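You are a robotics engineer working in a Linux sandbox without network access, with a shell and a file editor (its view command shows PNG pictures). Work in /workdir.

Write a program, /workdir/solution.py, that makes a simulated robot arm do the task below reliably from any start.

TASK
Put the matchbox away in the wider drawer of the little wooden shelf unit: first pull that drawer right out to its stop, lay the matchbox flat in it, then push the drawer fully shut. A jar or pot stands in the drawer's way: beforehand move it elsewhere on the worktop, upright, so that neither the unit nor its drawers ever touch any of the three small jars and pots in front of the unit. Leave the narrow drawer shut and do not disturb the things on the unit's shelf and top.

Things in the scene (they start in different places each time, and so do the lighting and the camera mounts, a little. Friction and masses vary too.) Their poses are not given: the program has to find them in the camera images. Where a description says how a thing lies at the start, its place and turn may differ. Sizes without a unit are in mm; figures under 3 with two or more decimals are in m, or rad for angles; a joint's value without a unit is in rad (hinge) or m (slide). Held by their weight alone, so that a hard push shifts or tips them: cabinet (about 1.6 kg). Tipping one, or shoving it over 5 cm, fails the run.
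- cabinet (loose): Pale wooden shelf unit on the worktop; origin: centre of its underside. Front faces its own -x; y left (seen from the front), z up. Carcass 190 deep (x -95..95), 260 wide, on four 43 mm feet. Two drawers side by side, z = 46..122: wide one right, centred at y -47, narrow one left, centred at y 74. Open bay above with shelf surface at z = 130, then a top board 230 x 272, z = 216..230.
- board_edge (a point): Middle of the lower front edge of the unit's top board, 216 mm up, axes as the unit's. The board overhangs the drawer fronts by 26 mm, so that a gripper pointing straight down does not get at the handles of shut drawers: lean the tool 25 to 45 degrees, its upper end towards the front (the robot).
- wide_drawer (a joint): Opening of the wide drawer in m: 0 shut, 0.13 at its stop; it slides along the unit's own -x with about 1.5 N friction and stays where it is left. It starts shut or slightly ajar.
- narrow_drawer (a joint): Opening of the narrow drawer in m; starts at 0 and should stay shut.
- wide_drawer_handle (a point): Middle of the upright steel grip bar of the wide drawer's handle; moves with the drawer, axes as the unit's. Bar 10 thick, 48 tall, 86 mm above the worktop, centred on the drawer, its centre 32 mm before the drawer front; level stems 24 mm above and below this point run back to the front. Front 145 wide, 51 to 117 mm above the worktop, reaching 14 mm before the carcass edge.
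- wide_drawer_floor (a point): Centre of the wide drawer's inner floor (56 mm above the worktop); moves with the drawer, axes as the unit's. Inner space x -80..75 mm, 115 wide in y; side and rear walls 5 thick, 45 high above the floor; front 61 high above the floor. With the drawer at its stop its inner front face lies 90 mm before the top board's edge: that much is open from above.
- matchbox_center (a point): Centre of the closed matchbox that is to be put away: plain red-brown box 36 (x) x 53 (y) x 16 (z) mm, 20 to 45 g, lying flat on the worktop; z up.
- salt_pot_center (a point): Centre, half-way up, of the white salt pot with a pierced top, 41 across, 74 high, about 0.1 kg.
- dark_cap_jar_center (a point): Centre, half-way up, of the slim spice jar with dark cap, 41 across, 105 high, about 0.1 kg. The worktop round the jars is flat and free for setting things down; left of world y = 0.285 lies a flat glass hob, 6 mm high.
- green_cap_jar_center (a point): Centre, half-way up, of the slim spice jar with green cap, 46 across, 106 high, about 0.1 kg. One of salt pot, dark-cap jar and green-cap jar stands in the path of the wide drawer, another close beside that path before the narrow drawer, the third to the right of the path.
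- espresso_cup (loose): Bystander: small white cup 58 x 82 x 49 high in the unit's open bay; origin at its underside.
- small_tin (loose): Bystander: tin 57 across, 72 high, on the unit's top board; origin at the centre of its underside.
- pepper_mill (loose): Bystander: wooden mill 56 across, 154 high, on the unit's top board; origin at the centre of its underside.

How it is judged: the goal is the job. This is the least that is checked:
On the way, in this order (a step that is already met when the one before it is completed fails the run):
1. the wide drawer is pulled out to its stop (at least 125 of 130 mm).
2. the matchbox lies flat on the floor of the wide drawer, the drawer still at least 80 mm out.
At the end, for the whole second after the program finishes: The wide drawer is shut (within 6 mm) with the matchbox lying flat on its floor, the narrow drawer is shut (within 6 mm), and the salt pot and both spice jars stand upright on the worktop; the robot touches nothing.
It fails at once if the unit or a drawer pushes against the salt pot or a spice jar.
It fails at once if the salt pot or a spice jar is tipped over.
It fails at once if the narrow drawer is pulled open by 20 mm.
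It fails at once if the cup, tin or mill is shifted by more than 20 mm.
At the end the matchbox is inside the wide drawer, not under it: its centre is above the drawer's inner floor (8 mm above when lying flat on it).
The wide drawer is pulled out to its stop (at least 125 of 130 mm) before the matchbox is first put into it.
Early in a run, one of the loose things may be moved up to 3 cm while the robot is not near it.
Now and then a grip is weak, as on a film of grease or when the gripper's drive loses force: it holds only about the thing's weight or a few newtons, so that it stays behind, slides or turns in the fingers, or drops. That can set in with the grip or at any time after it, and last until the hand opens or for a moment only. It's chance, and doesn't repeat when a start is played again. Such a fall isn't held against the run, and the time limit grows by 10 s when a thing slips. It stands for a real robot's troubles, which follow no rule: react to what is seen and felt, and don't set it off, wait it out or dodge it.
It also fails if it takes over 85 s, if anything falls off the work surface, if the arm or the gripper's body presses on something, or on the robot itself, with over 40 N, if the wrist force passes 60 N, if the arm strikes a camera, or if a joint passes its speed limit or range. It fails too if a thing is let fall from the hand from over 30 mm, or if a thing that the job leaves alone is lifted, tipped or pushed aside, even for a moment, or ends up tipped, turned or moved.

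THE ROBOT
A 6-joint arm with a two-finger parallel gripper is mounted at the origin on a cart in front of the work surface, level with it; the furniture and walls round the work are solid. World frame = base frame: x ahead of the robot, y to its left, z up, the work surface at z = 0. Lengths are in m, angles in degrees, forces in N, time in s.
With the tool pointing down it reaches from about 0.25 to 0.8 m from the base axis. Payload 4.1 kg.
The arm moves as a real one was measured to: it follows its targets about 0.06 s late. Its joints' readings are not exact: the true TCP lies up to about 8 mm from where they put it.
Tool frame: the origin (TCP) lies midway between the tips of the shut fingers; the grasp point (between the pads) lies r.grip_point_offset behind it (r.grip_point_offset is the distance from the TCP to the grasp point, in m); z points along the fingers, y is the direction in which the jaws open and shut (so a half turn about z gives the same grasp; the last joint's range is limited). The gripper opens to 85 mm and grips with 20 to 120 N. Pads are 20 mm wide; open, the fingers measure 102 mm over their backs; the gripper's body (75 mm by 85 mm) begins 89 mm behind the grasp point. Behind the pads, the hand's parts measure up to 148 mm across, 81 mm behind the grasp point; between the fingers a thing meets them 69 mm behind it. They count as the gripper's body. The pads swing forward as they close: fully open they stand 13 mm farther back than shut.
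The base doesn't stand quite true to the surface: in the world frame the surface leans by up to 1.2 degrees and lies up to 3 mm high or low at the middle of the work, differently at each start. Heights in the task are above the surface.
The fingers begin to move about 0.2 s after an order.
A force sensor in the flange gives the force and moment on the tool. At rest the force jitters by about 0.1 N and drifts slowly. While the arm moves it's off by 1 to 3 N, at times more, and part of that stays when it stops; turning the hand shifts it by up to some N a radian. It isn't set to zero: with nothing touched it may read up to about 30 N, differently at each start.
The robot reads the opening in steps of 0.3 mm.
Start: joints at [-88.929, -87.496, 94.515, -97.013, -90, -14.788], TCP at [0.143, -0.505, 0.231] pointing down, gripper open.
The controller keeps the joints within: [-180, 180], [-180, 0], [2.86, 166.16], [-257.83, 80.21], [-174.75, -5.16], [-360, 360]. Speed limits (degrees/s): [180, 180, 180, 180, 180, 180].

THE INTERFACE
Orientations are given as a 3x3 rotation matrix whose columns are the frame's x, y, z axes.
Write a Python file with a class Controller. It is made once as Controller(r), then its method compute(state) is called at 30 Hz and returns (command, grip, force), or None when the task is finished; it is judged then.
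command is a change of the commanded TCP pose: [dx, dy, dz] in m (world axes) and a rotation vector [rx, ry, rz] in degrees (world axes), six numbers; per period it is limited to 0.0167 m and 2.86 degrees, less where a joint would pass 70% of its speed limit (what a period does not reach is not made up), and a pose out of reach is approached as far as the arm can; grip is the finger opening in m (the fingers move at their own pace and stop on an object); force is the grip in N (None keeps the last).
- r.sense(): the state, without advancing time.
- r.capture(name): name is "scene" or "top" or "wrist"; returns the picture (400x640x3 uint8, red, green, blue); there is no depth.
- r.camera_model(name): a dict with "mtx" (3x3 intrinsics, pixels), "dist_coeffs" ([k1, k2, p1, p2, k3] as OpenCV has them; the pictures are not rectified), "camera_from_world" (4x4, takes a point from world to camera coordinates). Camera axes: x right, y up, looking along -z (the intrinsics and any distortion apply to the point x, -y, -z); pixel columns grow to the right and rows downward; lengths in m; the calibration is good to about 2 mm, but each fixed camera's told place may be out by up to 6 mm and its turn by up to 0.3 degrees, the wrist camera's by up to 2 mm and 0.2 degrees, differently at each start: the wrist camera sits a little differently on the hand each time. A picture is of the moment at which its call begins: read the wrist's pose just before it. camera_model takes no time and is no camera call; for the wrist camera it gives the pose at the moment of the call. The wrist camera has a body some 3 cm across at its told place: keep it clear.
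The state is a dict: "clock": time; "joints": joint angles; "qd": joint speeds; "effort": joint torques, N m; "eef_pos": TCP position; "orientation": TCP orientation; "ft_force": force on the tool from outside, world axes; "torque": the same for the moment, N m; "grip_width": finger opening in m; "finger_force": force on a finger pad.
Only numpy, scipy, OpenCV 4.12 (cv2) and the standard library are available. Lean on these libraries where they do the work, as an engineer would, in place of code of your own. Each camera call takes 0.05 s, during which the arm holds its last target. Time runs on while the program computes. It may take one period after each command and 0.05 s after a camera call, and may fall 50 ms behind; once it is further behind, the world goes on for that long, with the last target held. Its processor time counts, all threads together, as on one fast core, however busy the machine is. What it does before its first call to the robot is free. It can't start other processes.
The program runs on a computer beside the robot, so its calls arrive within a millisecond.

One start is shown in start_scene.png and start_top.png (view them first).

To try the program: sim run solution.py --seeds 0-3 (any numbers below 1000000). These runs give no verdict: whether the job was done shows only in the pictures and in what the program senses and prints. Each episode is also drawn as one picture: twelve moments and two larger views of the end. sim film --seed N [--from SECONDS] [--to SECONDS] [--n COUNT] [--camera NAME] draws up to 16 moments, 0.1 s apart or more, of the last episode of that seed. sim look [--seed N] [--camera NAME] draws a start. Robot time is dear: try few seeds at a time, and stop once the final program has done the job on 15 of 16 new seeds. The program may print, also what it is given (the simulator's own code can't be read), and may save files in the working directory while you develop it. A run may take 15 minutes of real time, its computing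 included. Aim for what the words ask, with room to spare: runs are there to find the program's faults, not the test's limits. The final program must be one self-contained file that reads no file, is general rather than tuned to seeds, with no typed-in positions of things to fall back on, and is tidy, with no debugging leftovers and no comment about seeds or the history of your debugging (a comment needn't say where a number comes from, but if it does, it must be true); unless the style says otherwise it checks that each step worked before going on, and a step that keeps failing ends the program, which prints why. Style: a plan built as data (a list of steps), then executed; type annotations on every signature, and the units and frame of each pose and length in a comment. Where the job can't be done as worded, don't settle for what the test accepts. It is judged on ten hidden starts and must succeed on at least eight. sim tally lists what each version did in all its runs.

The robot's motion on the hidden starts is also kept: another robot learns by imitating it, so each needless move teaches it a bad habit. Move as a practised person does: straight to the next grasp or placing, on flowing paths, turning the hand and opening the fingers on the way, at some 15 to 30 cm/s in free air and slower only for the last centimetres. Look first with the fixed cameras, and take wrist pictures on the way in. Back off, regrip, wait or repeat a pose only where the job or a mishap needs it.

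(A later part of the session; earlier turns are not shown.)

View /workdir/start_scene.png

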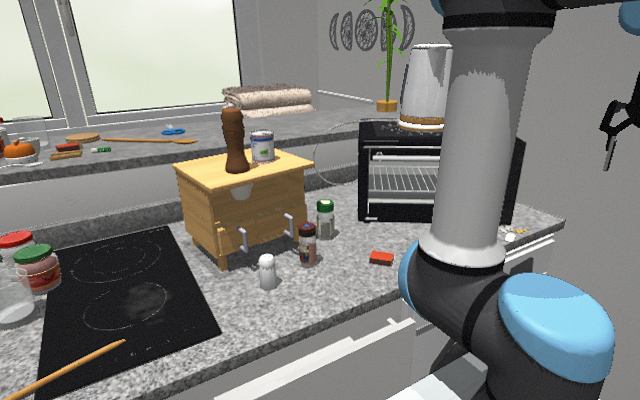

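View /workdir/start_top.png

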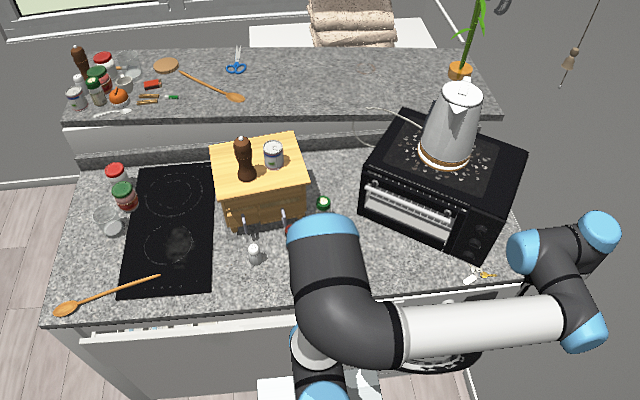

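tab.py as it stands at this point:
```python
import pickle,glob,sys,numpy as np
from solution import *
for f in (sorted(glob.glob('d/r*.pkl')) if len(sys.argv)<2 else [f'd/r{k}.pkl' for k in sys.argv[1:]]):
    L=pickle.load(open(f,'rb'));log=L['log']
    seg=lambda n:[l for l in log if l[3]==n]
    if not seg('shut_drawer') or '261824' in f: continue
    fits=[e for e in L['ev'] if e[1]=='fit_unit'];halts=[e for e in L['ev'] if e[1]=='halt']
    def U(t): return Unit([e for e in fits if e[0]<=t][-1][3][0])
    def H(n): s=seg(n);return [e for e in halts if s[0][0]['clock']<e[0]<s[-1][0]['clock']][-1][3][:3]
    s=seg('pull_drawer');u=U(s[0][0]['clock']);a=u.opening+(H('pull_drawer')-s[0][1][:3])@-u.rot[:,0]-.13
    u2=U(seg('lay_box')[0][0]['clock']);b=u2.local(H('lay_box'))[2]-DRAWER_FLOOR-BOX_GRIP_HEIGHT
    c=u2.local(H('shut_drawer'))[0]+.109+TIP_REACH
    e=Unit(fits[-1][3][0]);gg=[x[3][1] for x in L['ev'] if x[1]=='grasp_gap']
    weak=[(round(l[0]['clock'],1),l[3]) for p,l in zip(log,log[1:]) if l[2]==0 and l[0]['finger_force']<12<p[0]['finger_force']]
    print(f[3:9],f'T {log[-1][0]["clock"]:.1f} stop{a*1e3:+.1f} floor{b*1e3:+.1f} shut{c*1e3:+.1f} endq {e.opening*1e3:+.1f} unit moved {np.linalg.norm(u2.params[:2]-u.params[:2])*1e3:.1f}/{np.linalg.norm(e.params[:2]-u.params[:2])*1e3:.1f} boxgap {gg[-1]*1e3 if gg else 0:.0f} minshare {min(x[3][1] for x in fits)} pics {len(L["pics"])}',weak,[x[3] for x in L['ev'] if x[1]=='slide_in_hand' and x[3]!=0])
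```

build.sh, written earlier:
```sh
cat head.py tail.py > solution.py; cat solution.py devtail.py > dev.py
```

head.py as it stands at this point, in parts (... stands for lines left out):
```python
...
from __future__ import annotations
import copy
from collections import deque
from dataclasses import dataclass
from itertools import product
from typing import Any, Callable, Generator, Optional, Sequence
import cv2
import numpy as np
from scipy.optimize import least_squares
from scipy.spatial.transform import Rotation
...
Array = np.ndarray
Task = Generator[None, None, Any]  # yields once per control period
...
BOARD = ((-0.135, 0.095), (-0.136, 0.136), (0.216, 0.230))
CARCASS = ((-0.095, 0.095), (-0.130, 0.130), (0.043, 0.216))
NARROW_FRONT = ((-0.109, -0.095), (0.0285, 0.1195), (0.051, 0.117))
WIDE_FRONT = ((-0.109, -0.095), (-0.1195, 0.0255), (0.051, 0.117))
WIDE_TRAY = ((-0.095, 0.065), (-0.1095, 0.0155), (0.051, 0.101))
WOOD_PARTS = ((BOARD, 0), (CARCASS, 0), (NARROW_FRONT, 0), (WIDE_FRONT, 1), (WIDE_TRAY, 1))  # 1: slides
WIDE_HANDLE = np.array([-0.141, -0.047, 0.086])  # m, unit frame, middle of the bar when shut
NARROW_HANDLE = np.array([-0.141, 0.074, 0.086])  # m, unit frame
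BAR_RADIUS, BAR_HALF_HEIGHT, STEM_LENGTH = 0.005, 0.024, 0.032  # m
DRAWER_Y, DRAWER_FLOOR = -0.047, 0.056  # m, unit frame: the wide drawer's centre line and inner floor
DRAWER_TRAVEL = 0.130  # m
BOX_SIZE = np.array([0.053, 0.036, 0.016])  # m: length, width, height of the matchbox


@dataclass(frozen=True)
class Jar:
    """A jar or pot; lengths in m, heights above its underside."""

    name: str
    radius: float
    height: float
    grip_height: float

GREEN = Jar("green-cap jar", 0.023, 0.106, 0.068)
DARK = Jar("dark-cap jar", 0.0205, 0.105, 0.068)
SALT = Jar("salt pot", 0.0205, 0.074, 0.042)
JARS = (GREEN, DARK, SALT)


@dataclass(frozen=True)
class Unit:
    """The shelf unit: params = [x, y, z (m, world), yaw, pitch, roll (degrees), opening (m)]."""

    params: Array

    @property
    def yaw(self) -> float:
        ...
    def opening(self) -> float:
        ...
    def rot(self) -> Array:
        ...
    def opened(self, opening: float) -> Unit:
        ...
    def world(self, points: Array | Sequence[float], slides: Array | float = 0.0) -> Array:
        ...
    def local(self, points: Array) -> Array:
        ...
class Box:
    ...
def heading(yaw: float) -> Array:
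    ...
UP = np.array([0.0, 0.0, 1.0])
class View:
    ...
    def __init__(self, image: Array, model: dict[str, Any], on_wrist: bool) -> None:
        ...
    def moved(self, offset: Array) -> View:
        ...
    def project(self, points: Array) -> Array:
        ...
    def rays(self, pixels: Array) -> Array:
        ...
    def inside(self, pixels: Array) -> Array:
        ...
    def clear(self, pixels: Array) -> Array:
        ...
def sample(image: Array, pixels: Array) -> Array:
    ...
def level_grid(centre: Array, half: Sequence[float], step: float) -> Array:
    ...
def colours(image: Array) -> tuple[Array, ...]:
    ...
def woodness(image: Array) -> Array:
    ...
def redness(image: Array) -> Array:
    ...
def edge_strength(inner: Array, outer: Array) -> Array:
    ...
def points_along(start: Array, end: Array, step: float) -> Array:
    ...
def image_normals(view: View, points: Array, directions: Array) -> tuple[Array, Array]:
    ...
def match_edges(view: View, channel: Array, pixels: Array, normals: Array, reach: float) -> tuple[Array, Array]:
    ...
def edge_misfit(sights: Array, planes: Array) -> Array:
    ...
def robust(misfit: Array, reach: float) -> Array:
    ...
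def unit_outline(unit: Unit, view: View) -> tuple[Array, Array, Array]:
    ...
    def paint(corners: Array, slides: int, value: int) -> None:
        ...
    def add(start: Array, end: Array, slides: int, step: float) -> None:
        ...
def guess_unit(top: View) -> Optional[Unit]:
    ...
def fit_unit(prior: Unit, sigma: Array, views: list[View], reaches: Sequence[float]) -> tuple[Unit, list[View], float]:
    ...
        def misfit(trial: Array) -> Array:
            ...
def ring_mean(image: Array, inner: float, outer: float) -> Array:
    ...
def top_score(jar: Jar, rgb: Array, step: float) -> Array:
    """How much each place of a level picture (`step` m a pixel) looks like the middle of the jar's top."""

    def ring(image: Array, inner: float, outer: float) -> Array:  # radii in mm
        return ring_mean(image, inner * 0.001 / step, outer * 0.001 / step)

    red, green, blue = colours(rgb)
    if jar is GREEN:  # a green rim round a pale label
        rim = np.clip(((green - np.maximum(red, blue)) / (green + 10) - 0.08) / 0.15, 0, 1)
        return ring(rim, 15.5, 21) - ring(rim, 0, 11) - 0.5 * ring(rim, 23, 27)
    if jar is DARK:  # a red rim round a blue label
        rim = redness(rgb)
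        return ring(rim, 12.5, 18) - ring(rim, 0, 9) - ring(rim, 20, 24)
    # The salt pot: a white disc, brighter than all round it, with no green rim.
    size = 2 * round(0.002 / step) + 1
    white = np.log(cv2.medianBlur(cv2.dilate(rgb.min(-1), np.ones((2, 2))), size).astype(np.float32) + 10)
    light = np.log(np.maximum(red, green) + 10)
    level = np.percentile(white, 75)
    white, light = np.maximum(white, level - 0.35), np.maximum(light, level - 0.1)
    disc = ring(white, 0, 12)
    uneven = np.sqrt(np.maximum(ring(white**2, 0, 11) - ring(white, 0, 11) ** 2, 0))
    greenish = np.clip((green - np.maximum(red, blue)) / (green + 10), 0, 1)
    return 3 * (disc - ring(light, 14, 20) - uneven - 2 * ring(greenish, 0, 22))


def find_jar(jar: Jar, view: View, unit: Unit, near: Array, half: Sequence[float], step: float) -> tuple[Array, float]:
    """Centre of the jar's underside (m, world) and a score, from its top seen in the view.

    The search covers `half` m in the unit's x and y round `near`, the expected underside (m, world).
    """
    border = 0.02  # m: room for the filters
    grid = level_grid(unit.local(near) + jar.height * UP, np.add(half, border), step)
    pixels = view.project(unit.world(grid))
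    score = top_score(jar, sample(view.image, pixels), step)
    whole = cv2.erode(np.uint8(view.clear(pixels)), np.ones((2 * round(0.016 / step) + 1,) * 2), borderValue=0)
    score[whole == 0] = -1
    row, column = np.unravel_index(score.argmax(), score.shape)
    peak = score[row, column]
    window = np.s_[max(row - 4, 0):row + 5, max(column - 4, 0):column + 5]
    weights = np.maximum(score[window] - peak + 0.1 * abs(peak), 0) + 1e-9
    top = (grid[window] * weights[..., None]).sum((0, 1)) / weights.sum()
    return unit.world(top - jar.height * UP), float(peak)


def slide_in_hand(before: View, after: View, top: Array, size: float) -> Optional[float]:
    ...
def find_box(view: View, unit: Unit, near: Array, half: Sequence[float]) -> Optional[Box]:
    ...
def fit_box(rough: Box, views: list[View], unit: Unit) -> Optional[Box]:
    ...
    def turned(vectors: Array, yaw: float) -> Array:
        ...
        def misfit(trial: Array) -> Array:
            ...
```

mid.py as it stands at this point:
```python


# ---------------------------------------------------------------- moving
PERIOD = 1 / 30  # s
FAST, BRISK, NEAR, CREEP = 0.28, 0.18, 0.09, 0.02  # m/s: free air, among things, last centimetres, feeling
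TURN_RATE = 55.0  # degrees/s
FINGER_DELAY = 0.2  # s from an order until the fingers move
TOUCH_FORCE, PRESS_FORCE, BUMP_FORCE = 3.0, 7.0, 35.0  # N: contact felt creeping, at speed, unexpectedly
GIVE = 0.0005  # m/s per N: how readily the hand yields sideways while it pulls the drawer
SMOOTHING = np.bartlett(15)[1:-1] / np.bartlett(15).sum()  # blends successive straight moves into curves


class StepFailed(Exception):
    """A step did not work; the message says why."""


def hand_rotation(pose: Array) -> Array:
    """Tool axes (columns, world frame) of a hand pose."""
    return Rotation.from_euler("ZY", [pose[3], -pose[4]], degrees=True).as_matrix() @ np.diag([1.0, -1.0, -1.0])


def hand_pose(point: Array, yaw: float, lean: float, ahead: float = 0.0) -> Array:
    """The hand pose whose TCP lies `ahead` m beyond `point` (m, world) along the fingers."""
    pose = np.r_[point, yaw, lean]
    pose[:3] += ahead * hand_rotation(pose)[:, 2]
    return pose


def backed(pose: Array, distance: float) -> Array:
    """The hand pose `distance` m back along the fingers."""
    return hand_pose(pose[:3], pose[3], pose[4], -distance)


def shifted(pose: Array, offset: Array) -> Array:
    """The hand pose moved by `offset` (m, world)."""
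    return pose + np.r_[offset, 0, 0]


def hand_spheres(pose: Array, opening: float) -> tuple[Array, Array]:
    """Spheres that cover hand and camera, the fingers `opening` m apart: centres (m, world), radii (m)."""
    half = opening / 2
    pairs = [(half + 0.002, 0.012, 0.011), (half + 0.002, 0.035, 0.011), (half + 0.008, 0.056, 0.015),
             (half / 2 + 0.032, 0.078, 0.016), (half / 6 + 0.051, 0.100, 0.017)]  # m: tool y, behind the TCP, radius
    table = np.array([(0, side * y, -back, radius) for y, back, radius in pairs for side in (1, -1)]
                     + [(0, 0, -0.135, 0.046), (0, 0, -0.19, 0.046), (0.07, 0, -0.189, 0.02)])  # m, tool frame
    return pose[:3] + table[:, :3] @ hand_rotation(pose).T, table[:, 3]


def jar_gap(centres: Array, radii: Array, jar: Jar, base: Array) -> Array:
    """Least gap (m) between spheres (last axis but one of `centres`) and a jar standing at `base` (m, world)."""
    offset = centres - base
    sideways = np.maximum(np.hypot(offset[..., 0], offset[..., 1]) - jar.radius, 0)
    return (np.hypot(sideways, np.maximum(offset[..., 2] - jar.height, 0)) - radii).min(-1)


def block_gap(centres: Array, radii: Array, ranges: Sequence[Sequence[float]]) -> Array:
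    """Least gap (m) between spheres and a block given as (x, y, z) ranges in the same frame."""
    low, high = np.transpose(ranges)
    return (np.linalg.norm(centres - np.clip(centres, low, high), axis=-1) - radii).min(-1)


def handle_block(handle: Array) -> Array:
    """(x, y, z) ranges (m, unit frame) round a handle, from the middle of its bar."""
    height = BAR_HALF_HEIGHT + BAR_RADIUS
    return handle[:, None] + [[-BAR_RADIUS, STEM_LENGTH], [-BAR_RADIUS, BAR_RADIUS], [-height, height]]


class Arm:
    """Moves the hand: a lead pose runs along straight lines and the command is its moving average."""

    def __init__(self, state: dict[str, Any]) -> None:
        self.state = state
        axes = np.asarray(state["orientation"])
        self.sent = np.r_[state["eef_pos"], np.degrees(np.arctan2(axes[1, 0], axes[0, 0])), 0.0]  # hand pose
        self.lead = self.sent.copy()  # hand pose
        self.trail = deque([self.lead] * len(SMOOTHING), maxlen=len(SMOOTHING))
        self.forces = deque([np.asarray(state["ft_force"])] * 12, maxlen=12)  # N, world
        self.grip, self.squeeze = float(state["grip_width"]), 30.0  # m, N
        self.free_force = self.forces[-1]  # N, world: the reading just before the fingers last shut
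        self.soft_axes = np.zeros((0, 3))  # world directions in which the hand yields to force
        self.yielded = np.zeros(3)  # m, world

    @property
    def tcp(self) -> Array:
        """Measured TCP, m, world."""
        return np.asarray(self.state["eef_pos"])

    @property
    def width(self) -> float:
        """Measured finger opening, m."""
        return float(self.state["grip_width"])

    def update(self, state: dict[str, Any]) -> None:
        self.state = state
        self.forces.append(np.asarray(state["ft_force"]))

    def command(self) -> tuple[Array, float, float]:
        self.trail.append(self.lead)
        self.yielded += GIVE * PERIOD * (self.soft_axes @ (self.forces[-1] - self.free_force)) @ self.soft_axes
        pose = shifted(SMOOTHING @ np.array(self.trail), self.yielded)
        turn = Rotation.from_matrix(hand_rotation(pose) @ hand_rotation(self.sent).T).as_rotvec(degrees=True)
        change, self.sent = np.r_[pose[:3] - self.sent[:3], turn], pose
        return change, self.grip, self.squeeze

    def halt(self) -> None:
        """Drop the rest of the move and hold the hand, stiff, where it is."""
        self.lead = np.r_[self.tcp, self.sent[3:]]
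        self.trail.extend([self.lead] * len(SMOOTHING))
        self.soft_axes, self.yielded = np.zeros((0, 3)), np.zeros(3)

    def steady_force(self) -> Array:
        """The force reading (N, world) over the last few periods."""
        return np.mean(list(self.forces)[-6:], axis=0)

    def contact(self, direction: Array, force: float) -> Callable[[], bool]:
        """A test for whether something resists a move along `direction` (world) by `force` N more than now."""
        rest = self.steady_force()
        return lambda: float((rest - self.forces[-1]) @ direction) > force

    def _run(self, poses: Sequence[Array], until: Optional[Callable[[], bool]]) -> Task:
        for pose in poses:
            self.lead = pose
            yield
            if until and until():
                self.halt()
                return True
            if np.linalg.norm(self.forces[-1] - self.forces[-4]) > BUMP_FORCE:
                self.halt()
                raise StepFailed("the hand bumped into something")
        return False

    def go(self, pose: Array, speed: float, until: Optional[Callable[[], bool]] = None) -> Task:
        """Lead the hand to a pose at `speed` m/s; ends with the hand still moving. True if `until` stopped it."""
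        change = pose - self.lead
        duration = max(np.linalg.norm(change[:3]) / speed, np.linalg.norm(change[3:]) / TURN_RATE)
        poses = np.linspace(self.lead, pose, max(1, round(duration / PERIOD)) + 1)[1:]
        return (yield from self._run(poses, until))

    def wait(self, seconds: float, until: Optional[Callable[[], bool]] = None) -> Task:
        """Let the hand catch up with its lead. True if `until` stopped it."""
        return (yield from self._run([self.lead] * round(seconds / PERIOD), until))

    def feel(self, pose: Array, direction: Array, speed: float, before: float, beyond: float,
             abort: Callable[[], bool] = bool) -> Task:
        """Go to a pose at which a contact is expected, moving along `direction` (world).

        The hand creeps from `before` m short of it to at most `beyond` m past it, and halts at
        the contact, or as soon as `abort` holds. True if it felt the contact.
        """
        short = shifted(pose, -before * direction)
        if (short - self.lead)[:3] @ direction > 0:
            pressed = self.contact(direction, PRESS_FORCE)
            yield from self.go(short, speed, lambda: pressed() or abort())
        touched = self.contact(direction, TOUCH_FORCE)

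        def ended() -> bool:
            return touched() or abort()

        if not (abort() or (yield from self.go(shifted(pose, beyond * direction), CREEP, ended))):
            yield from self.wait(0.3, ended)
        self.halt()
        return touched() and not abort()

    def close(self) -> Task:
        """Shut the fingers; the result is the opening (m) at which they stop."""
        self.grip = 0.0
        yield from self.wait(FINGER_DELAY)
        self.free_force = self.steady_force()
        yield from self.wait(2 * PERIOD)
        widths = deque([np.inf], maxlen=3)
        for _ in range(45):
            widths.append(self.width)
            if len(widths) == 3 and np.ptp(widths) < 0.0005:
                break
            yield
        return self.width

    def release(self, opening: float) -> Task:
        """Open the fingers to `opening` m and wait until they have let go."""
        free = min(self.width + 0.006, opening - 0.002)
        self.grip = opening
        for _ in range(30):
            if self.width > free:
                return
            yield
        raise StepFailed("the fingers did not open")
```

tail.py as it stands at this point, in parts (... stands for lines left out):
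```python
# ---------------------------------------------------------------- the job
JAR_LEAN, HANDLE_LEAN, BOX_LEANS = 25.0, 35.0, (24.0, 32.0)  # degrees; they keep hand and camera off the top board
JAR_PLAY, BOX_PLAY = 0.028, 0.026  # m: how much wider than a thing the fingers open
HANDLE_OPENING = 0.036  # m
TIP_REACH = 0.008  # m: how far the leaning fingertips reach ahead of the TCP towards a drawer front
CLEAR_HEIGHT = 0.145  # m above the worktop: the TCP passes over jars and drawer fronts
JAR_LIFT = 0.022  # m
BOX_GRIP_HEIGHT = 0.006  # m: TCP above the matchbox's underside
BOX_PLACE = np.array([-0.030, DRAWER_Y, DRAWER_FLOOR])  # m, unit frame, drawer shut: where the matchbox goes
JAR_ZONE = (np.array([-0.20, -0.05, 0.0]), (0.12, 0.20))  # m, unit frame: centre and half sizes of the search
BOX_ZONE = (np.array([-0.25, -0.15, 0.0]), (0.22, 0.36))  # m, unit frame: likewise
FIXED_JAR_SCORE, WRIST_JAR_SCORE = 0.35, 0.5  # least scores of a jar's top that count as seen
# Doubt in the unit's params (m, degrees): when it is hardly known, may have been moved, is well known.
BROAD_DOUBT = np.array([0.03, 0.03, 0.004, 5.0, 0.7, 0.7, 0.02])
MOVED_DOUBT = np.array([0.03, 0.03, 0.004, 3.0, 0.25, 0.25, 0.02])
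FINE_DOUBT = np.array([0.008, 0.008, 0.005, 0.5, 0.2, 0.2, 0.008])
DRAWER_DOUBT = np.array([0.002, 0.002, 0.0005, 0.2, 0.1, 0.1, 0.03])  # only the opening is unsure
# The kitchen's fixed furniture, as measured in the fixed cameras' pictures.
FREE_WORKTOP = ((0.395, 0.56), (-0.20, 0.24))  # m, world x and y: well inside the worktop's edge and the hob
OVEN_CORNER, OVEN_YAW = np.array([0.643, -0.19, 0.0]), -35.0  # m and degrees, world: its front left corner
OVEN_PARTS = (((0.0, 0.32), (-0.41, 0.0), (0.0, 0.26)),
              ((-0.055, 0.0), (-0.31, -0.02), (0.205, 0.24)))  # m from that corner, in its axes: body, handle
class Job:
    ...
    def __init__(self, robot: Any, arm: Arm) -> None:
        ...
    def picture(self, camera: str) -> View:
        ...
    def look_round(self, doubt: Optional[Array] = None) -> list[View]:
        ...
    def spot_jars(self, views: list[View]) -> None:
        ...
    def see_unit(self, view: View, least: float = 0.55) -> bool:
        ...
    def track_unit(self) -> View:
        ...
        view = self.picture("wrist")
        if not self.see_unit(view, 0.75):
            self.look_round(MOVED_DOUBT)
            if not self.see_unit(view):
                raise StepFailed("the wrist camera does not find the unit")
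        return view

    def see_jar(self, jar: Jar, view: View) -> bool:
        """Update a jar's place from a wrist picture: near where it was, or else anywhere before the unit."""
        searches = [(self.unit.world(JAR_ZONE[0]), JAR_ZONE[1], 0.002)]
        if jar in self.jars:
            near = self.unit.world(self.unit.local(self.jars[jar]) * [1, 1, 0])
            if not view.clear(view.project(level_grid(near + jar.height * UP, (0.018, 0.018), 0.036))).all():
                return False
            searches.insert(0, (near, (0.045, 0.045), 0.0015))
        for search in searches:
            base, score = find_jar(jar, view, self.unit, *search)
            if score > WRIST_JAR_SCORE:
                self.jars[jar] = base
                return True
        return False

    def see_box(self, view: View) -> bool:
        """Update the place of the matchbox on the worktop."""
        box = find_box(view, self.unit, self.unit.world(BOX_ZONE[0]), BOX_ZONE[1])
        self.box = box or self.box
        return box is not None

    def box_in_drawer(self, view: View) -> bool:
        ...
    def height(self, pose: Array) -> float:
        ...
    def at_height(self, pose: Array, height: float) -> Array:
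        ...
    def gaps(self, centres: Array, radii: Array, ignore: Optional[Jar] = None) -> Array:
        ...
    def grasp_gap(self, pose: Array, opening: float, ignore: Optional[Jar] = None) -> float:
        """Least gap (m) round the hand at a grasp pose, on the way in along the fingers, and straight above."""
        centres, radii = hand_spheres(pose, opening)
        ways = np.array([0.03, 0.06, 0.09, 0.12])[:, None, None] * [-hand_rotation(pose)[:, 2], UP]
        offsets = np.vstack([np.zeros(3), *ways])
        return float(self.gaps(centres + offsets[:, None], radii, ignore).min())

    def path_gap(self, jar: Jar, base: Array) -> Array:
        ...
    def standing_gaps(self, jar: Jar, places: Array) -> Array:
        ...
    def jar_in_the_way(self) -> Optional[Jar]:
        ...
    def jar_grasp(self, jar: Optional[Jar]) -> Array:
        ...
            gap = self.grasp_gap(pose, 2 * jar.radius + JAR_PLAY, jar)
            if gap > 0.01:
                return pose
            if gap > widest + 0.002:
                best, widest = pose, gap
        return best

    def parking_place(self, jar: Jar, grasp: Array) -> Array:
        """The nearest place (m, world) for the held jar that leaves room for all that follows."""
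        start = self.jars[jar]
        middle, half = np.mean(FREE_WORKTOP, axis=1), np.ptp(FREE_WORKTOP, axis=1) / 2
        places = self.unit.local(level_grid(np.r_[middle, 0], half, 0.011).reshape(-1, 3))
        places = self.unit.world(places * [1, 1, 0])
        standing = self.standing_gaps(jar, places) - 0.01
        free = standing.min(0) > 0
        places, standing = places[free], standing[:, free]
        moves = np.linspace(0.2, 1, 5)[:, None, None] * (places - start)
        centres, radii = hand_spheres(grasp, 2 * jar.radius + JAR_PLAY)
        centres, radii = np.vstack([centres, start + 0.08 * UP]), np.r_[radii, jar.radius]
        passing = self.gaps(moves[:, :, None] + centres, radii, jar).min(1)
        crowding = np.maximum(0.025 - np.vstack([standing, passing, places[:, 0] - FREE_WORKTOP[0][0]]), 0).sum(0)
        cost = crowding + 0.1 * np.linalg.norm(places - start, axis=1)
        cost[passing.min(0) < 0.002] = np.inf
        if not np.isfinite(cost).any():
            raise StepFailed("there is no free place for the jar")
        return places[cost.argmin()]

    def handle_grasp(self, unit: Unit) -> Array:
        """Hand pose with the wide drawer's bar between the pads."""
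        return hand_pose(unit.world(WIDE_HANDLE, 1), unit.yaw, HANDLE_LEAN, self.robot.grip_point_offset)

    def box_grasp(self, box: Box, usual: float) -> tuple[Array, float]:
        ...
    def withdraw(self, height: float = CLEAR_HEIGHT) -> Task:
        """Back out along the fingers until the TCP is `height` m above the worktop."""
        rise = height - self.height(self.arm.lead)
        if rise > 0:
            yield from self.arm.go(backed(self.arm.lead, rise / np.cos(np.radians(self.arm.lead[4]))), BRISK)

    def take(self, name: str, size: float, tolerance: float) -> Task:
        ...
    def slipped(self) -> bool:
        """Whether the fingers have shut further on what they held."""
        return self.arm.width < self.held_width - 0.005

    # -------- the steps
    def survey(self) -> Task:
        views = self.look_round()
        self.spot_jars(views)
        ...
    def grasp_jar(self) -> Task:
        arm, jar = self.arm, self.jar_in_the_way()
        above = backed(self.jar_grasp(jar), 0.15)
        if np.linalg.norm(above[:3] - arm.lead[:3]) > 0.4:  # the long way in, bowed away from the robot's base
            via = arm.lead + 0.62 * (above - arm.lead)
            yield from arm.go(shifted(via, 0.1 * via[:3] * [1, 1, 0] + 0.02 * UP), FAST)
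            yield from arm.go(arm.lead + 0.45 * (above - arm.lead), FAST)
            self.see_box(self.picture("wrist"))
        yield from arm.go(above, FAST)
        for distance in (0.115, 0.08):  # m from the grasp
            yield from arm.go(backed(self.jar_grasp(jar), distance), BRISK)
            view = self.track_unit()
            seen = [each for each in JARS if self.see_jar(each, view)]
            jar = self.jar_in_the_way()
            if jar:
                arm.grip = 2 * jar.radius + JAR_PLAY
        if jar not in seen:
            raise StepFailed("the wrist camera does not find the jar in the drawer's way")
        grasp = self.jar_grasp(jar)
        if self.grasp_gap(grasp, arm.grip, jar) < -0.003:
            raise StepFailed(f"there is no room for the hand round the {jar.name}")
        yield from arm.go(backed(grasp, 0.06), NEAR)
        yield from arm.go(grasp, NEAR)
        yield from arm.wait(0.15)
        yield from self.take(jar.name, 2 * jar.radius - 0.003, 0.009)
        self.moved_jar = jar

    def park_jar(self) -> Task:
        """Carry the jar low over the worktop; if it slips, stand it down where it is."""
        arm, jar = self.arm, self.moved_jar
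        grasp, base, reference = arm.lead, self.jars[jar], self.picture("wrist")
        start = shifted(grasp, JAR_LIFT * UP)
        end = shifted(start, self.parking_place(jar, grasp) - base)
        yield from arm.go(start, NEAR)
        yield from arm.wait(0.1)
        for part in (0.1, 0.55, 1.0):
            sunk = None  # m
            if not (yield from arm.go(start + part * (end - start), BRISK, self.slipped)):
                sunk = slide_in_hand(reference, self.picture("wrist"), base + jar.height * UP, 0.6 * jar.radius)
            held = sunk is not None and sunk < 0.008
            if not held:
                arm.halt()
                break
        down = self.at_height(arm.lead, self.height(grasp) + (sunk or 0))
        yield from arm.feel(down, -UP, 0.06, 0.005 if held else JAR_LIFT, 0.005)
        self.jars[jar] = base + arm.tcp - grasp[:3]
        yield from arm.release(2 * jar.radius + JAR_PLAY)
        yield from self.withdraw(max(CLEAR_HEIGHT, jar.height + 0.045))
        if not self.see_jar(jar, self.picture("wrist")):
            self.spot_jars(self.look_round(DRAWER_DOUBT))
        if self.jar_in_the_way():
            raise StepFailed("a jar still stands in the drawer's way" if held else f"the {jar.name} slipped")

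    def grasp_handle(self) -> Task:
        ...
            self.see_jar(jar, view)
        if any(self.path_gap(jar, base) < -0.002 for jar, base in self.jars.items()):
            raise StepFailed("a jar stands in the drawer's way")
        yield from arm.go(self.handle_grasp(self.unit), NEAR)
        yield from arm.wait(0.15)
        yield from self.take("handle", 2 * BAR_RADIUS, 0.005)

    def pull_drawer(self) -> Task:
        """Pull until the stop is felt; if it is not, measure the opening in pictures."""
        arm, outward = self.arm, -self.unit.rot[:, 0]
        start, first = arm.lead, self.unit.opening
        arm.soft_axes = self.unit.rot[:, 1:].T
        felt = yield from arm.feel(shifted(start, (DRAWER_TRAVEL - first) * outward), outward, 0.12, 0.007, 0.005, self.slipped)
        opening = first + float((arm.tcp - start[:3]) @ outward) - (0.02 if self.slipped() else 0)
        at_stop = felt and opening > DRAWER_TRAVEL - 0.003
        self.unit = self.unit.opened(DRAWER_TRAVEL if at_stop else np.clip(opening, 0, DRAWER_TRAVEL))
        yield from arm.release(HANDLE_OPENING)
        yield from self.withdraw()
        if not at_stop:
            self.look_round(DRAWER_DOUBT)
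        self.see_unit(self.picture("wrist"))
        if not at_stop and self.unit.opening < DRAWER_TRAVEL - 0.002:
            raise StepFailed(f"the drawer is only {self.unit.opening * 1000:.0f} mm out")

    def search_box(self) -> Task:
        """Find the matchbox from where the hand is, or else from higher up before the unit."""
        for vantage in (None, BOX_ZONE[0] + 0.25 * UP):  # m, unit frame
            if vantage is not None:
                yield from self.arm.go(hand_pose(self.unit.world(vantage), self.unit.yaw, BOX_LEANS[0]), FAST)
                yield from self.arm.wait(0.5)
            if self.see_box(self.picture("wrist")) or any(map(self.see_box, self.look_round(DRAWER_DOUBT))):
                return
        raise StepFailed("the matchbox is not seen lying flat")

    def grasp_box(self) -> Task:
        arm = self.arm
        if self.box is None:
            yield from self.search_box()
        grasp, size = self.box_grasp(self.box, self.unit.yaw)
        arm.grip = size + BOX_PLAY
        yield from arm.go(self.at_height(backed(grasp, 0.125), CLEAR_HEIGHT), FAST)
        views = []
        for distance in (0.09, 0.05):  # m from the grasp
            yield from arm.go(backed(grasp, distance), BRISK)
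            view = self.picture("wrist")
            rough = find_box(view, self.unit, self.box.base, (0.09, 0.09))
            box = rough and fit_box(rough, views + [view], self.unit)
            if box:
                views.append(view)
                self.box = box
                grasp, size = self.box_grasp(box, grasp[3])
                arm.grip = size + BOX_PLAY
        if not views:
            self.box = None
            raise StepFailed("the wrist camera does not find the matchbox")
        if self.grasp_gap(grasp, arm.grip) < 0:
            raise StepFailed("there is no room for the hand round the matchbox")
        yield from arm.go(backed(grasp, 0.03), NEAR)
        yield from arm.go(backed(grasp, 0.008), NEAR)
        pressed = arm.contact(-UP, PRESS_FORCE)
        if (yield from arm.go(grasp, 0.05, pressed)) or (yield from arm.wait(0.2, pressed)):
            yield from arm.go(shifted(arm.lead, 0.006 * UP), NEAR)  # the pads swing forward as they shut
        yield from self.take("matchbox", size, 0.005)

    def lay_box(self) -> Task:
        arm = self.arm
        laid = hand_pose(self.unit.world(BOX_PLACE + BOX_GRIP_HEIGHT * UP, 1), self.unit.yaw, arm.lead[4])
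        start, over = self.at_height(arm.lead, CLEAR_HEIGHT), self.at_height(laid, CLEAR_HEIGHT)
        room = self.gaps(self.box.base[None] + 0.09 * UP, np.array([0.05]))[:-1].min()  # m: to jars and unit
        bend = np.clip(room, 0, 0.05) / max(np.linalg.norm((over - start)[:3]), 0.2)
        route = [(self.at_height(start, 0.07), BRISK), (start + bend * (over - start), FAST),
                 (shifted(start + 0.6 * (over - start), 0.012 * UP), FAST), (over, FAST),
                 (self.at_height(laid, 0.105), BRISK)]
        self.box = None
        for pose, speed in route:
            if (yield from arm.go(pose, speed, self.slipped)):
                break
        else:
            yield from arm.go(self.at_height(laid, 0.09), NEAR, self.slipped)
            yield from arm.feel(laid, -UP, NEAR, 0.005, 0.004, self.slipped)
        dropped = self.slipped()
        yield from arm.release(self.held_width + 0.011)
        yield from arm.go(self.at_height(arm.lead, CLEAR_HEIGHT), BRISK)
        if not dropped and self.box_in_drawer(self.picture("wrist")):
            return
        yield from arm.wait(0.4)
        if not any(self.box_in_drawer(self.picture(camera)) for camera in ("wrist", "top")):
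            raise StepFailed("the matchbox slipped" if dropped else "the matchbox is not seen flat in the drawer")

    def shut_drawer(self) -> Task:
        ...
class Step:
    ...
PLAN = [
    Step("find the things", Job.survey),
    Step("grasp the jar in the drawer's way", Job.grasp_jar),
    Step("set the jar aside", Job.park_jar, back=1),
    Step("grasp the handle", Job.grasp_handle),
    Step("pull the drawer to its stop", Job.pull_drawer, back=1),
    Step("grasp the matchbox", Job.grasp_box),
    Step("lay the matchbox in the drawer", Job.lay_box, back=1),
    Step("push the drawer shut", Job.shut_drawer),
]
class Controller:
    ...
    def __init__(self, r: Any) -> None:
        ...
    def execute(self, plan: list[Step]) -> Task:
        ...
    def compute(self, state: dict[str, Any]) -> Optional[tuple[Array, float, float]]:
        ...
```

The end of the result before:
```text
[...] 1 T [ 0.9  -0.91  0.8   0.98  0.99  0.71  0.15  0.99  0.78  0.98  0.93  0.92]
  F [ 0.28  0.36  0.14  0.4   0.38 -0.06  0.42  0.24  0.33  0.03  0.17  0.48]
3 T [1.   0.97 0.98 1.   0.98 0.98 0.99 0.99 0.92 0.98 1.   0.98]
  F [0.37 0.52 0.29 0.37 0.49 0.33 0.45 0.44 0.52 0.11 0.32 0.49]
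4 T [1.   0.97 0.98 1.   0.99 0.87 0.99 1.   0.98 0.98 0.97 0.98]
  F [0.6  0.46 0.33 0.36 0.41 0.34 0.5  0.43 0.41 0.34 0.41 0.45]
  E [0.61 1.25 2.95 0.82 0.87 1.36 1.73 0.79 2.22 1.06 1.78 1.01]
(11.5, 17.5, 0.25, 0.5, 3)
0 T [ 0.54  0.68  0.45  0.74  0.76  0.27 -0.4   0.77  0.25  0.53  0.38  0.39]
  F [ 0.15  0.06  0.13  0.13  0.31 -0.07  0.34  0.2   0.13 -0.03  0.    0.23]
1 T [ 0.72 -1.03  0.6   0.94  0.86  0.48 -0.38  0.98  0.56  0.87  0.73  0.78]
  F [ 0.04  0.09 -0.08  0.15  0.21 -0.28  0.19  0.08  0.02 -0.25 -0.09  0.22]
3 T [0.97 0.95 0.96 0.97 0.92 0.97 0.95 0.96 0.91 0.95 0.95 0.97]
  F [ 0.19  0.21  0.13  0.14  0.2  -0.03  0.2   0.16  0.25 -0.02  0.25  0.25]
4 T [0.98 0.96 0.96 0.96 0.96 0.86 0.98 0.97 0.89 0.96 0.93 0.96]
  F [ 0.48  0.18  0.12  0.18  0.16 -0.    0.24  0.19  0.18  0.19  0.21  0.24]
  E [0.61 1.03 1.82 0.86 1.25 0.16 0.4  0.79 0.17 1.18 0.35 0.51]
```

```bash
cd /workdir; python3 - <<'E'
import pickle,glob,numpy as np
np.set_printoptions(precision=3,suppress=True,linewidth=170)
def fk(q):
    T=np.diag([-1.,-1,1,1]);out=[]
    for th,d,a,al in zip(np.radians(q),[.1625,0,0,.1333,.0997,.0996],[0,-.425,-.3922,0,0,0],np.radians([90,0,0,90,-90,0])):
        c,s,ca,sa=np.cos(th),np.sin(th),np.cos(al),np.sin(al)
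        T=T@np.array([[c,-s*ca,s*sa,a*c],[s,c*ca,-c*sa,a*s],[0,sa,ca,d],[0,0,0,1]]);out.append(T)
    return out
for f in sorted(glob.glob('d/r*.pkl')):
    L=pickle.load(open(f,'rb'));log=L['log']
    l=max(log,key=lambda l:abs(l[0]['qd']).max());Q=np.array([x[0]['joints'] for x in log])
    m=L['pics'][0][2];cam=np.linalg.inv(m['camera_from_world'])[:3,3]
    F=[fk(q) for q in Q[::3]]
    dc=min(np.linalg.norm(T[1][:3,3]+k*T[1][:3,2]-cam) for T in F for k in(-.2,-.135,0))
    w=min(np.hypot(*T[3][:2,3]) for T in F); w1=min(np.hypot(*T[2][:2,3]) for T in F); z1=min(T[2][2,3] for T in F)
    print(f[3:9],round(l[0]['clock'],1),l[3],l[0]['qd'].round(),l[0]['eef_pos'],'elbow',Q[:,2].max().round(),'w1',Q[:,3].min().round(),'elbow-cam',round(dc,3),'wrist r',round(w,3),round(w1,3),'z',round(z1,3))
print(F[0][5][:3,3],log[0][0]['eef_pos'])
E
```

```text
253833 8.0 grasp_handle [ 56.  44.  -3. -69. -14.  57.] [ 0.412 -0.029  0.154] elbow 154.0 w1 -177.0 elbow-cam 0.181 wrist r 0.164 0.096 z 0.258
261824 19.2 shut_drawer [-19. -42.  57. -47.  19. -13.] [ 0.516 -0.006  0.151] elbow 149.0 w1 -175.0 elbow-cam 0.266 wrist r 0.19 0.136 z 0.273
262163 12.6 grasp_box [-50.  12. -28.  62.  26. -94.] [ 0.485 -0.013  0.152] elbow 142.0 w1 -177.0 elbow-cam 0.312 wrist r 0.24 0.2 z 0.256
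262602 12.2 grasp_box [-11. -46.  -0.  49.   6. -10.] [0.483 0.007 0.113] elbow 146.0 w1 -175.0 elbow-cam 0.316 wrist r 0.212 0.165 z 0.252
265517 12.9 grasp_box [ 15.  16.  -8. -22. -36.  63.] [ 0.451 -0.079  0.146] elbow 152.0 w1 -170.0 elbow-cam 0.276 wrist r 0.169 0.104 z 0.249
265592 11.9 grasp_box [-15. -41.  -1.  48.   6. -15.] [ 0.5   -0.006  0.112] elbow 142.0 w1 -170.0 elbow-cam 0.286 wrist r 0.22 0.175 z 0.257
267637 2.3 grasp_jar [ 42.   3.   8. -22.  -1.  11.] [ 0.409 -0.061  0.232] elbow 130.0 w1 -139.0 elbow-cam 0.279 wrist r 0.229 0.186 z 0.41
270126 12.5 grasp_box [-36. -20. -12.  62.   4. -50.] [ 0.458 -0.042  0.147] elbow 143.0 w1 -169.0 elbow-cam 0.3 wrist r 0.225 0.181 z 0.277
276382 13.0 grasp_box [ -54.   15.  -28.   63.   27. -100.] [ 0.458 -0.024  0.154] elbow 145.0 w1 -176.0 elbow-cam 0.3 wrist r 0.216 0.171 z 0.274
287884 14.1 grasp_box [ -2.  30.  13. -59.  17.   2.] [ 0.458 -0.273  0.071] elbow 136.0 w1 -173.0 elbow-cam 0.339 wrist r 0.264 0.228 z 0.234
292650 12.6 grasp_box [-63. -12. -13.  72.  25. -95.] [ 0.446 -0.01   0.151] elbow 146.0 w1 -176.0 elbow-cam 0.278 wrist r 0.212 0.165 z 0.274
296111 11.9 grasp_box [-13. -48.  -2.  54.   6. -11.] [0.462 0.036 0.117] elbow 148.0 w1 -174.0 elbow-cam 0.292 wrist r 0.192 0.139 z 0.257
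[ 0.143 -0.505  0.44 ] [ 0.143 -0.505  0.231]
```

```bash
cd /workdir; python3 - <<'E'
def rep(s,a,b):
    assert s.count(a)==1,(s.count(a),a); return s.replace(a,b)
h=open('head.py').read()
a=h.index("    # The salt pot: a white disc");b=h.index("def find_jar")
h=h[:a]+'''
    def round_about(image: Array, radius: float) -> Array:  # the image `radius` mm away in twelve directions
        shifts = [radius * 0.001 / step * heading(angle)[:2] for angle in range(0, 360, 30)]
        return np.array([cv2.warpAffine(image, np.c_[np.eye(2), shift], image.shape[::-1],
                                        borderMode=cv2.BORDER_REPLICATE) for shift in shifts])

    # The salt pot: an even white disc with an edge all round, in light or shade, and no green rim.
    white = np.log(cv2.GaussianBlur(cv2.medianBlur(rgb.min(-1), 3).astype(np.float32), (0, 0), 0.7) + 10)
    inner = round_about(white, 11.5)
    edge = np.clip((inner - round_about(np.log(np.maximum(red, green) + 10), 17.5)) / 0.25, -1, 1)
    uneven = inner.std(0) + np.maximum(inner.mean(0) - ring(white, 0, 8) - 0.05, 0)
    greenish = np.clip((green - np.maximum(red, blue)) / (green + 10), 0, 1)
    return edge.mean(0) - 0.5 * edge.std(0) - 3 * uneven - 6 * ring(greenish, 0, 22)


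'''+h[b:]
open('head.py','w').write(h)

m=open('mid.py').read()
m=rep(m,"TURN_RATE = 55.0","TURN_RATE = 48.0")
m=rep(m,"GIVE = ","WEAK_GRIP = 10.0  # N on a pad\nGIVE = ")
m=rep(m,'''def shifted(''','''def raised(pose: Array, rise: float) -> Array:
    """The hand pose `rise` m higher and a little back, so that the wrist camera looks at what lies below."""
    return shifted(pose, rise * (UP - 0.22 * heading(pose[3])))


def shifted(''')
m=rep(m,'''        self.grip, self.squeeze''','''        self.pad_forces = deque([0.0], maxlen=7)  # N
        self.grip, self.squeeze''')
m=rep(m,'''        self.forces.append(np.asarray(state["ft_force"]))
''','''        self.forces.append(np.asarray(state["ft_force"]))
        self.pad_forces.append(float(state["finger_force"]))
''')
m=rep(m,'''    def update(''','''    @property
    def weak(self) -> bool:
        """Whether the pads have hardly pressed for the last few periods."""
        return max(self.pad_forces) < WEAK_GRIP

    def update(''')
m=rep(m,'''        self.lead = np.r_[self.tcp, self.sent[3:]]
''','''        lag = self.tcp - self.sent[:3]  # m; up to 8 mm of it is taken back
        self.lead = shifted(self.sent, lag * min(1.0, 0.008 / (np.linalg.norm(lag) + 1e-9)))
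''')
m=rep(m,'''    def steady_force(self) -> Array:
        """The force reading (N, world) over the last few periods."""
        return np.mean(list(self.forces)[-6:], axis=0)

    def contact(self, direction: Array, force: float) -> Callable[[], bool]:
        """A test for whether something resists a move along `direction` (world) by `force` N more than now."""
        rest = self.steady_force()
        return lambda: float((rest - self.forces[-1]) @ direction) > force
''','''    def force(self, periods: int) -> Array:
        """The force reading (N, world), averaged over the last periods."""
        return np.mean(list(self.forces)[-periods:], axis=0)

    def contact(self, direction: Array, force: float, periods: int = 1) -> Callable[[], bool]:
        """A test for whether something resists a move along `direction` (world) by `force` N more than now."""
        rest = self.force(6)
        return lambda: float((rest - self.force(periods)) @ direction) > force
''')
m=rep(m,"pressed = self.contact(direction, PRESS_FORCE)","pressed = self.contact(direction, PRESS_FORCE, 2)")
m=rep(m,"self.steady_force()","self.force(6)")
m=rep(m,'''        free = min(self.width + 0.006, opening - 0.002)
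        self.grip = opening
        for _ in range(30):
            if self.width > free:
                return
''','''        free = min(self.width + 0.006, opening - 0.002)  # m
        self.grip = opening
        for _ in range(30):
            if self.width > free:
                return
''')
open('mid.py','w').write(m)

t=open('tail.py').read()
t=rep(t,"JAR_LEAN, HANDLE_LEAN, BOX_LEANS = 25.0, 35.0, (24.0, 32.0)  # degrees; they keep hand and camera off the top board",
"""# Leans in degrees: enough to keep hand and camera off the top board, no more, to keep the arm unfolded.
JAR_LEAN, PULL_LEAN = 25.0, 31.0
PUSH_LEANS = (25.0, 35.0)  # with the drawer out, shut
BOX_LEANS = (24.0, 32.0)  # the usual one, and one for tight spots
WRIST_LENGTH, WRIST_RADIUS = 0.31, 0.24  # m: TCP to wrist, and the wrist's least distance from the base axis""")
t=rep(t,"unit.yaw, HANDLE_LEAN, self.robot","unit.yaw, PULL_LEAN, self.robot")
t=rep(t,"0.35, 0.5  # least","0.45, 0.56  # least")
t=rep(t,'''        return float(self.gaps(centres + offsets[:, None], radii, ignore).min())
''','''        folding = np.linalg.norm(backed(raised(pose, 0.12), WRIST_LENGTH)[:2]) - WRIST_RADIUS
        return float(min(self.gaps(centres + offsets[:, None], radii, ignore).min(), folding + 0.02))
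''')
t=rep(t,'''"""Least gap (m) round the hand at a grasp pose, on the way in along the fingers, and straight above."""''','''"""Least room (m) for hand and wrist at a grasp pose, on the way in along the fingers, and above it."""''')
t=rep(t,'''        """Back out along the fingers until the TCP is `height` m above the worktop."""
        rise = height - self.height(self.arm.lead)
        if rise > 0:
            yield from self.arm.go(backed(self.arm.lead, rise / np.cos(np.radians(self.arm.lead[4]))), BRISK)
''','''        """Lift the open hand until the TCP is `height` m above the worktop."""
        rise = height - self.height(self.arm.lead)
        if rise > 0:
            yield from self.arm.go(raised(self.arm.lead, rise), BRISK)
''')
t=rep(t,'''        return self.arm.width < self.held_width - 0.005
''','''        return self.arm.width < self.held_width - 0.005

    def insecure(self) -> bool:
        """Whether the held thing is gone, or the grip on it stays weak."""
        return self.slipped() or self.arm.weak
''')
# jar approach
t=rep(t,'''            seen = [each for each in JARS if self.see_jar(each, view)]
            jar = self.jar_in_the_way()
''','''            seen = [each for each in JARS if self.see_jar(each, view)]
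            if self.jar_in_the_way() not in seen:  # doubt the jars that the wrist camera has not confirmed
                seen += [each for each in JARS if each not in seen and self.search_jar(each, view, *JAR_ZONE, 0.002)]
            jar = self.jar_in_the_way()
''')
a=t.index("    def see_jar(");b=t.index("    def see_box(")
t=t[:a]+'''    def search_jar(self, jar: Jar, view: View, centre: Array, half: Sequence[float], step: float) -> bool:
        """Look for a jar in a wrist picture, `half` m round `centre` (m, unit frame), at `step` m a pixel."""
        base, score = find_jar(jar, view, self.unit, self.unit.world(centre), half, step)
        if score > WRIST_JAR_SCORE:
            self.jars[jar] = base
        return score > WRIST_JAR_SCORE

    def see_jar(self, jar: Jar, view: View) -> bool:
        """Update a jar's place from a wrist picture, unless it should be out of sight."""
        if jar not in self.jars:
            return self.search_jar(jar, view, *JAR_ZONE, 0.002)
        top = level_grid(self.jars[jar] + jar.height * UP, (0.018, 0.018), 0.036)
        centre = self.unit.local(self.jars[jar]) * [1, 1, 0]
        return bool(view.clear(view.project(top)).all()) and self.search_jar(jar, view, centre, (0.045, 0.045), 0.0015)

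'''+t[b:]
t=rep(t,"BRISK, self.slipped)):\n                sunk","BRISK, self.insecure)):\n                sunk")
a=t.index("    def pull_drawer(");b=t.index("    def search_box(")
t=t[:a]+'''    def pull_drawer(self) -> Task:
        """Pull until the stop is felt; where it is not, measure the opening in pictures."""
        arm, outward = self.arm, -self.unit.rot[:, 0]
        start, first = arm.lead, self.unit.opening
        stop = shifted(start, (DRAWER_TRAVEL - first) * outward)
        arm.soft_axes = self.unit.rot[:, 1:].T
        felt = yield from arm.feel(stop, outward, 0.12, 0.007, 0.003, self.slipped)
        opening = first + float((arm.tcp - start[:3]) @ outward) - (0.02 if self.slipped() else 0)
        at_stop = felt and opening > DRAWER_TRAVEL - 0.002
        self.unit = self.unit.opened(DRAWER_TRAVEL if at_stop else np.clip(opening, 0, DRAWER_TRAVEL))
        arm.grip = HANDLE_OPENING
        yield
        if not at_stop:
            self.look_round(DRAWER_DOUBT)
        yield from arm.release(HANDLE_OPENING)
        yield from self.withdraw()
        self.see_unit(self.picture("wrist"))
        if not at_stop and self.unit.opening < DRAWER_TRAVEL - 0.002:
            raise StepFailed(f"the drawer is only {self.unit.opening * 1000:.0f} mm out")

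'''+t[b:]
t=rep(t,'''        yield from arm.go(self.at_height(backed(grasp, 0.125), CLEAR_HEIGHT), FAST)
        views = []
        for distance in (0.09, 0.05):  # m from the grasp
            yield from arm.go(backed(grasp, distance), BRISK)''','''        yield from arm.go(raised(grasp, CLEAR_HEIGHT - BOX_GRIP_HEIGHT), FAST)
        views = []
        for rise in (0.09, 0.05):  # m above the grasp
            yield from arm.go(raised(grasp, rise), BRISK)''')
t=rep(t,'''        yield from arm.go(backed(grasp, 0.03), NEAR)
        yield from arm.go(backed(grasp, 0.008), NEAR)
''','''        for rise in (0.03, 0.008):  # m
            yield from arm.go(raised(grasp, rise), NEAR)
''')
a=t.index("    def lay_box(");b=t.index("@dataclass(frozen=True)\nclass Step")
t=t[:a]+'''    def carry_box(self) -> Task:
        """Carry the matchbox onto the drawer's floor; True if it got there in the hand."""
        arm, grasp = self.arm, self.arm.lead
        laid = hand_pose(self.unit.world(BOX_PLACE + BOX_GRIP_HEIGHT * UP, 1), self.unit.yaw, grasp[4])
        start, over = self.at_height(grasp, CLEAR_HEIGHT), self.at_height(laid, CLEAR_HEIGHT)
        room = self.gaps(grasp[None, :3] + 0.09 * UP, np.array([0.05]))[:-1].min()  # m: to the jars and the unit
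        bend = np.clip(room, 0, 0.05) / max(np.linalg.norm((over - start)[:3]), 0.2)
        if (yield from arm.go(self.at_height(start, 0.07), BRISK, self.insecure)):
            yield from arm.feel(shifted(grasp, 0.002 * UP), -UP, NEAR, 0.005, 0.0, self.slipped)
            return False
        route = [(start + bend * (over - start), FAST), (shifted(start + 0.6 * (over - start), 0.012 * UP), FAST),
                 (over, FAST), (self.at_height(laid, 0.105), BRISK), (self.at_height(laid, 0.085), NEAR)]
        for pose, speed in route:
            if (yield from arm.go(pose, speed, self.slipped)):
                return False
        yield from arm.feel(laid, -UP, 0.07, 0.007, 0.004, self.slipped)
        return not self.slipped()

    def lay_box(self) -> Task:
        arm, self.box = self.arm, None
        arrived = yield from self.carry_box()
        yield from arm.release(self.held_width + 0.011)
        yield from arm.go(self.at_height(arm.lead, CLEAR_HEIGHT), BRISK)
        if arrived and self.box_in_drawer(self.picture("wrist")):
            return
        yield from arm.wait(0.4)  # a fallen matchbox comes to rest
        if not any(self.box_in_drawer(self.picture(camera)) for camera in ("wrist", "top")):
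            raise StepFailed("the matchbox is not seen flat in the drawer" if arrived else "the matchbox slipped")

    def shut_drawer(self) -> Task:
        """Push on the drawer's front with a fingertip on each side of the handle."""
        arm, inward = self.arm, self.unit.rot[:, 0]
        front = np.array([WIDE_FRONT[0][0] - TIP_REACH, DRAWER_Y, 0.080])  # m, unit frame: the pushing TCP
        lean = np.interp(self.unit.opening, (0, DRAWER_TRAVEL), PUSH_LEANS[::-1])
        touch = hand_pose(self.unit.world(front, 1), self.unit.yaw, lean)
        shut = hand_pose(self.unit.world(front), self.unit.yaw, PUSH_LEANS[1])
        arm.grip = HANDLE_OPENING
        if self.unit.opening > 0.03:  # back over the drawer's front
            yield from arm.go(self.at_height(shifted(touch, -0.022 * inward), CLEAR_HEIGHT - 0.005), BRISK)
        yield from arm.go(shifted(touch, -0.018 * inward + 0.008 * UP), BRISK)
        yield from arm.go(shifted(touch, min(0.008, self.unit.opening - 0.007) * inward), 0.06)
        yield from arm.feel(shut, inward, 0.14, 0.007, 0.005)
        self.unit = self.unit.opened(max(float((shut[:3] - arm.tcp) @ inward), 0.0))
        yield from arm.go(backed(shifted(arm.lead, -0.015 * inward), 0.07), BRISK)
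        yield from arm.wait(0.4)
        self.track_unit()
        if self.unit.opening > 0.003:
            raise StepFailed(f"the drawer is still {self.unit.opening * 1000:.0f} mm out")


'''+t[b:]
open('tail.py','w').write(t)
E
cat >> tab.py <<'E'
    def fk(q):
        T=np.diag([-1.,-1,1,1]);out=[]
        for th,d,a,al in zip(np.radians(q),[.1625,0,0,.1333,.0997,.0996],[0,-.425,-.3922,0,0,0],np.radians([90,0,0,90,-90,0])):
            c,s,ca,sa=np.cos(th),np.sin(th),np.cos(al),np.sin(al)
            T=T@np.array([[c,-s*ca,s*sa,a*c],[s,c*ca,-c*sa,a*s],[0,sa,ca,d],[0,0,0,1]]);out.append(T)
        return out
    cam=np.linalg.inv(L['pics'][0][2]['camera_from_world'])[:3,3];Q=np.array([x[0]['joints'] for x in log]);F=[fk(q) for q in Q[::3]]
    print('        elbow-cam %.3f elbow %.0f'%(min(np.linalg.norm(T[1][:3,3]+k*T[1][:3,2]-cam) for T in F for k in(-.2,-.135,0,.135,.2)),Q[:,2].max()),'park',[x[3][0].round(3) for x in L['ev'] if x[1]=='parking_place'],'boxgrasp',[x[3][0].round(2)[[0,1,3,4]] for x in L['ev'] if x[1]=='box_grasp'][-1],'jar turn',[round(x[3][0][0]-u.yaw) for x in L['ev'] if x[1]=='grasp_gap' and x[0]<5][-1])
E
sh build.sh; mkdir -p old; mv d/r*.pkl old/; sim run dev.py --seeds 11-16 | grep -v drawn; python3 tab.py
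```

```text
seed 11: ran (24.1 s, 0.05 s of it while the program computed)
  peaks (forces smoothed over 0.04 s; joint_speed as a share of its limit): {'wrist_N': 10.79, 'joint_speed': 0.28}
  printed:
    Done: the matchbox is put away.
    key 267637
seed 12: ran (24.2 s, 0.05 s of it while the program computed)
  peaks (forces smoothed over 0.04 s; joint_speed as a share of its limit): {'wrist_N': 9.5, 'joint_speed': 0.34}
  printed:
    Done: the matchbox is put away.
    key 268019
seed 13: ran (24.27 s, 0.05 s of it while the program computed)
  peaks (forces smoothed over 0.04 s; joint_speed as a share of its limit): {'wrist_N': 8.81, 'joint_speed': 0.24}
  printed:
    Done: the matchbox is put away.
    key 259899
seed 14: ran (5.73 s, 0.05 s of it while the program computed)
  peaks (forces smoothed over 0.04 s; joint_speed as a share of its limit): {'wrist_N': 3.26, 'joint_speed': 0.2}
  printed:
    Trying again to grasp the jar in the drawer's way: the wrist camera does not find the jar in the drawer's way.
    Trying again to grasp the jar in the drawer's way: the wrist camera does not find the jar in the drawer's way.
    Stopped: could not grasp the jar in the drawer's way: the wrist camera does not find the jar in the drawer's way.
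    key 282203
seed 15: ran (5.72 s, 0.05 s of it while the program computed)
  peaks (forces smoothed over 0.04 s; joint_speed as a share of its limit): {'wrist_N': 3.17, 'joint_speed': 0.22}
  printed:
    Trying again to grasp the jar in the drawer's way: the wrist camera does not find the unit.
    Trying again to grasp the jar in the drawer's way: the wrist camera does not find the jar in the drawer's way.
    Stopped: could not grasp the jar in the drawer's way: the wrist camera does not find the jar in the drawer's way.
    key 254706
seed 16: ran (24.37 s, 0.06 s of it while the program computed)
  peaks (forces smoothed over 0.04 s; joint_speed as a share of its limit): {'wrist_N': 8.68, 'joint_speed': 0.22}
  printed:
    Done: the matchbox is put away.
    key 253745
6 run
253745 T 23.0 stop+0.7 floor+0.5 shut+1.6 endq +0.3 unit moved 1.7/0.5 boxgap 31 minshare 0.78 pics 17 [] []
        elbow-cam 0.211 elbow 139 park [array([0.483, 0.13 , 0.007])] boxgrasp [  0.43  -0.34 -20.92  24.  ] jar turn 0
259899 T 22.9 stop+2.3 floor+1.1 shut+0.3 endq +0.3 unit moved 2.7/1.0 boxgap 13 minshare 0.77 pics 19 [] []
        elbow-cam 0.245 elbow 141 park [array([ 0.494, -0.112,  0.007])] boxgrasp [  0.52  -0.24 -61.99  32.  ] jar turn 0
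267637 T 22.8 stop+1.2 floor-3.6 shut+2.3 endq -0.5 unit moved 4.6/2.1 boxgap 35 minshare 0.76 pics 17 [] []
        elbow-cam 0.182 elbow 146 park [array([ 0.439,  0.163, -0.   ])] boxgrasp [ 0.48 -0.07 -6.06 24.  ] jar turn 0
268019 T 22.9 stop+2.2 floor-1.5 shut-1.6 endq -0.4 unit moved 2.2/1.8 boxgap 54 minshare 0.7 pics 19 [] []
        elbow-cam 0.221 elbow 140 park [array([ 0.505, -0.057,  0.008])] boxgrasp [ 0.42 -0.25 15.7  24.  ] jar turn 0
```

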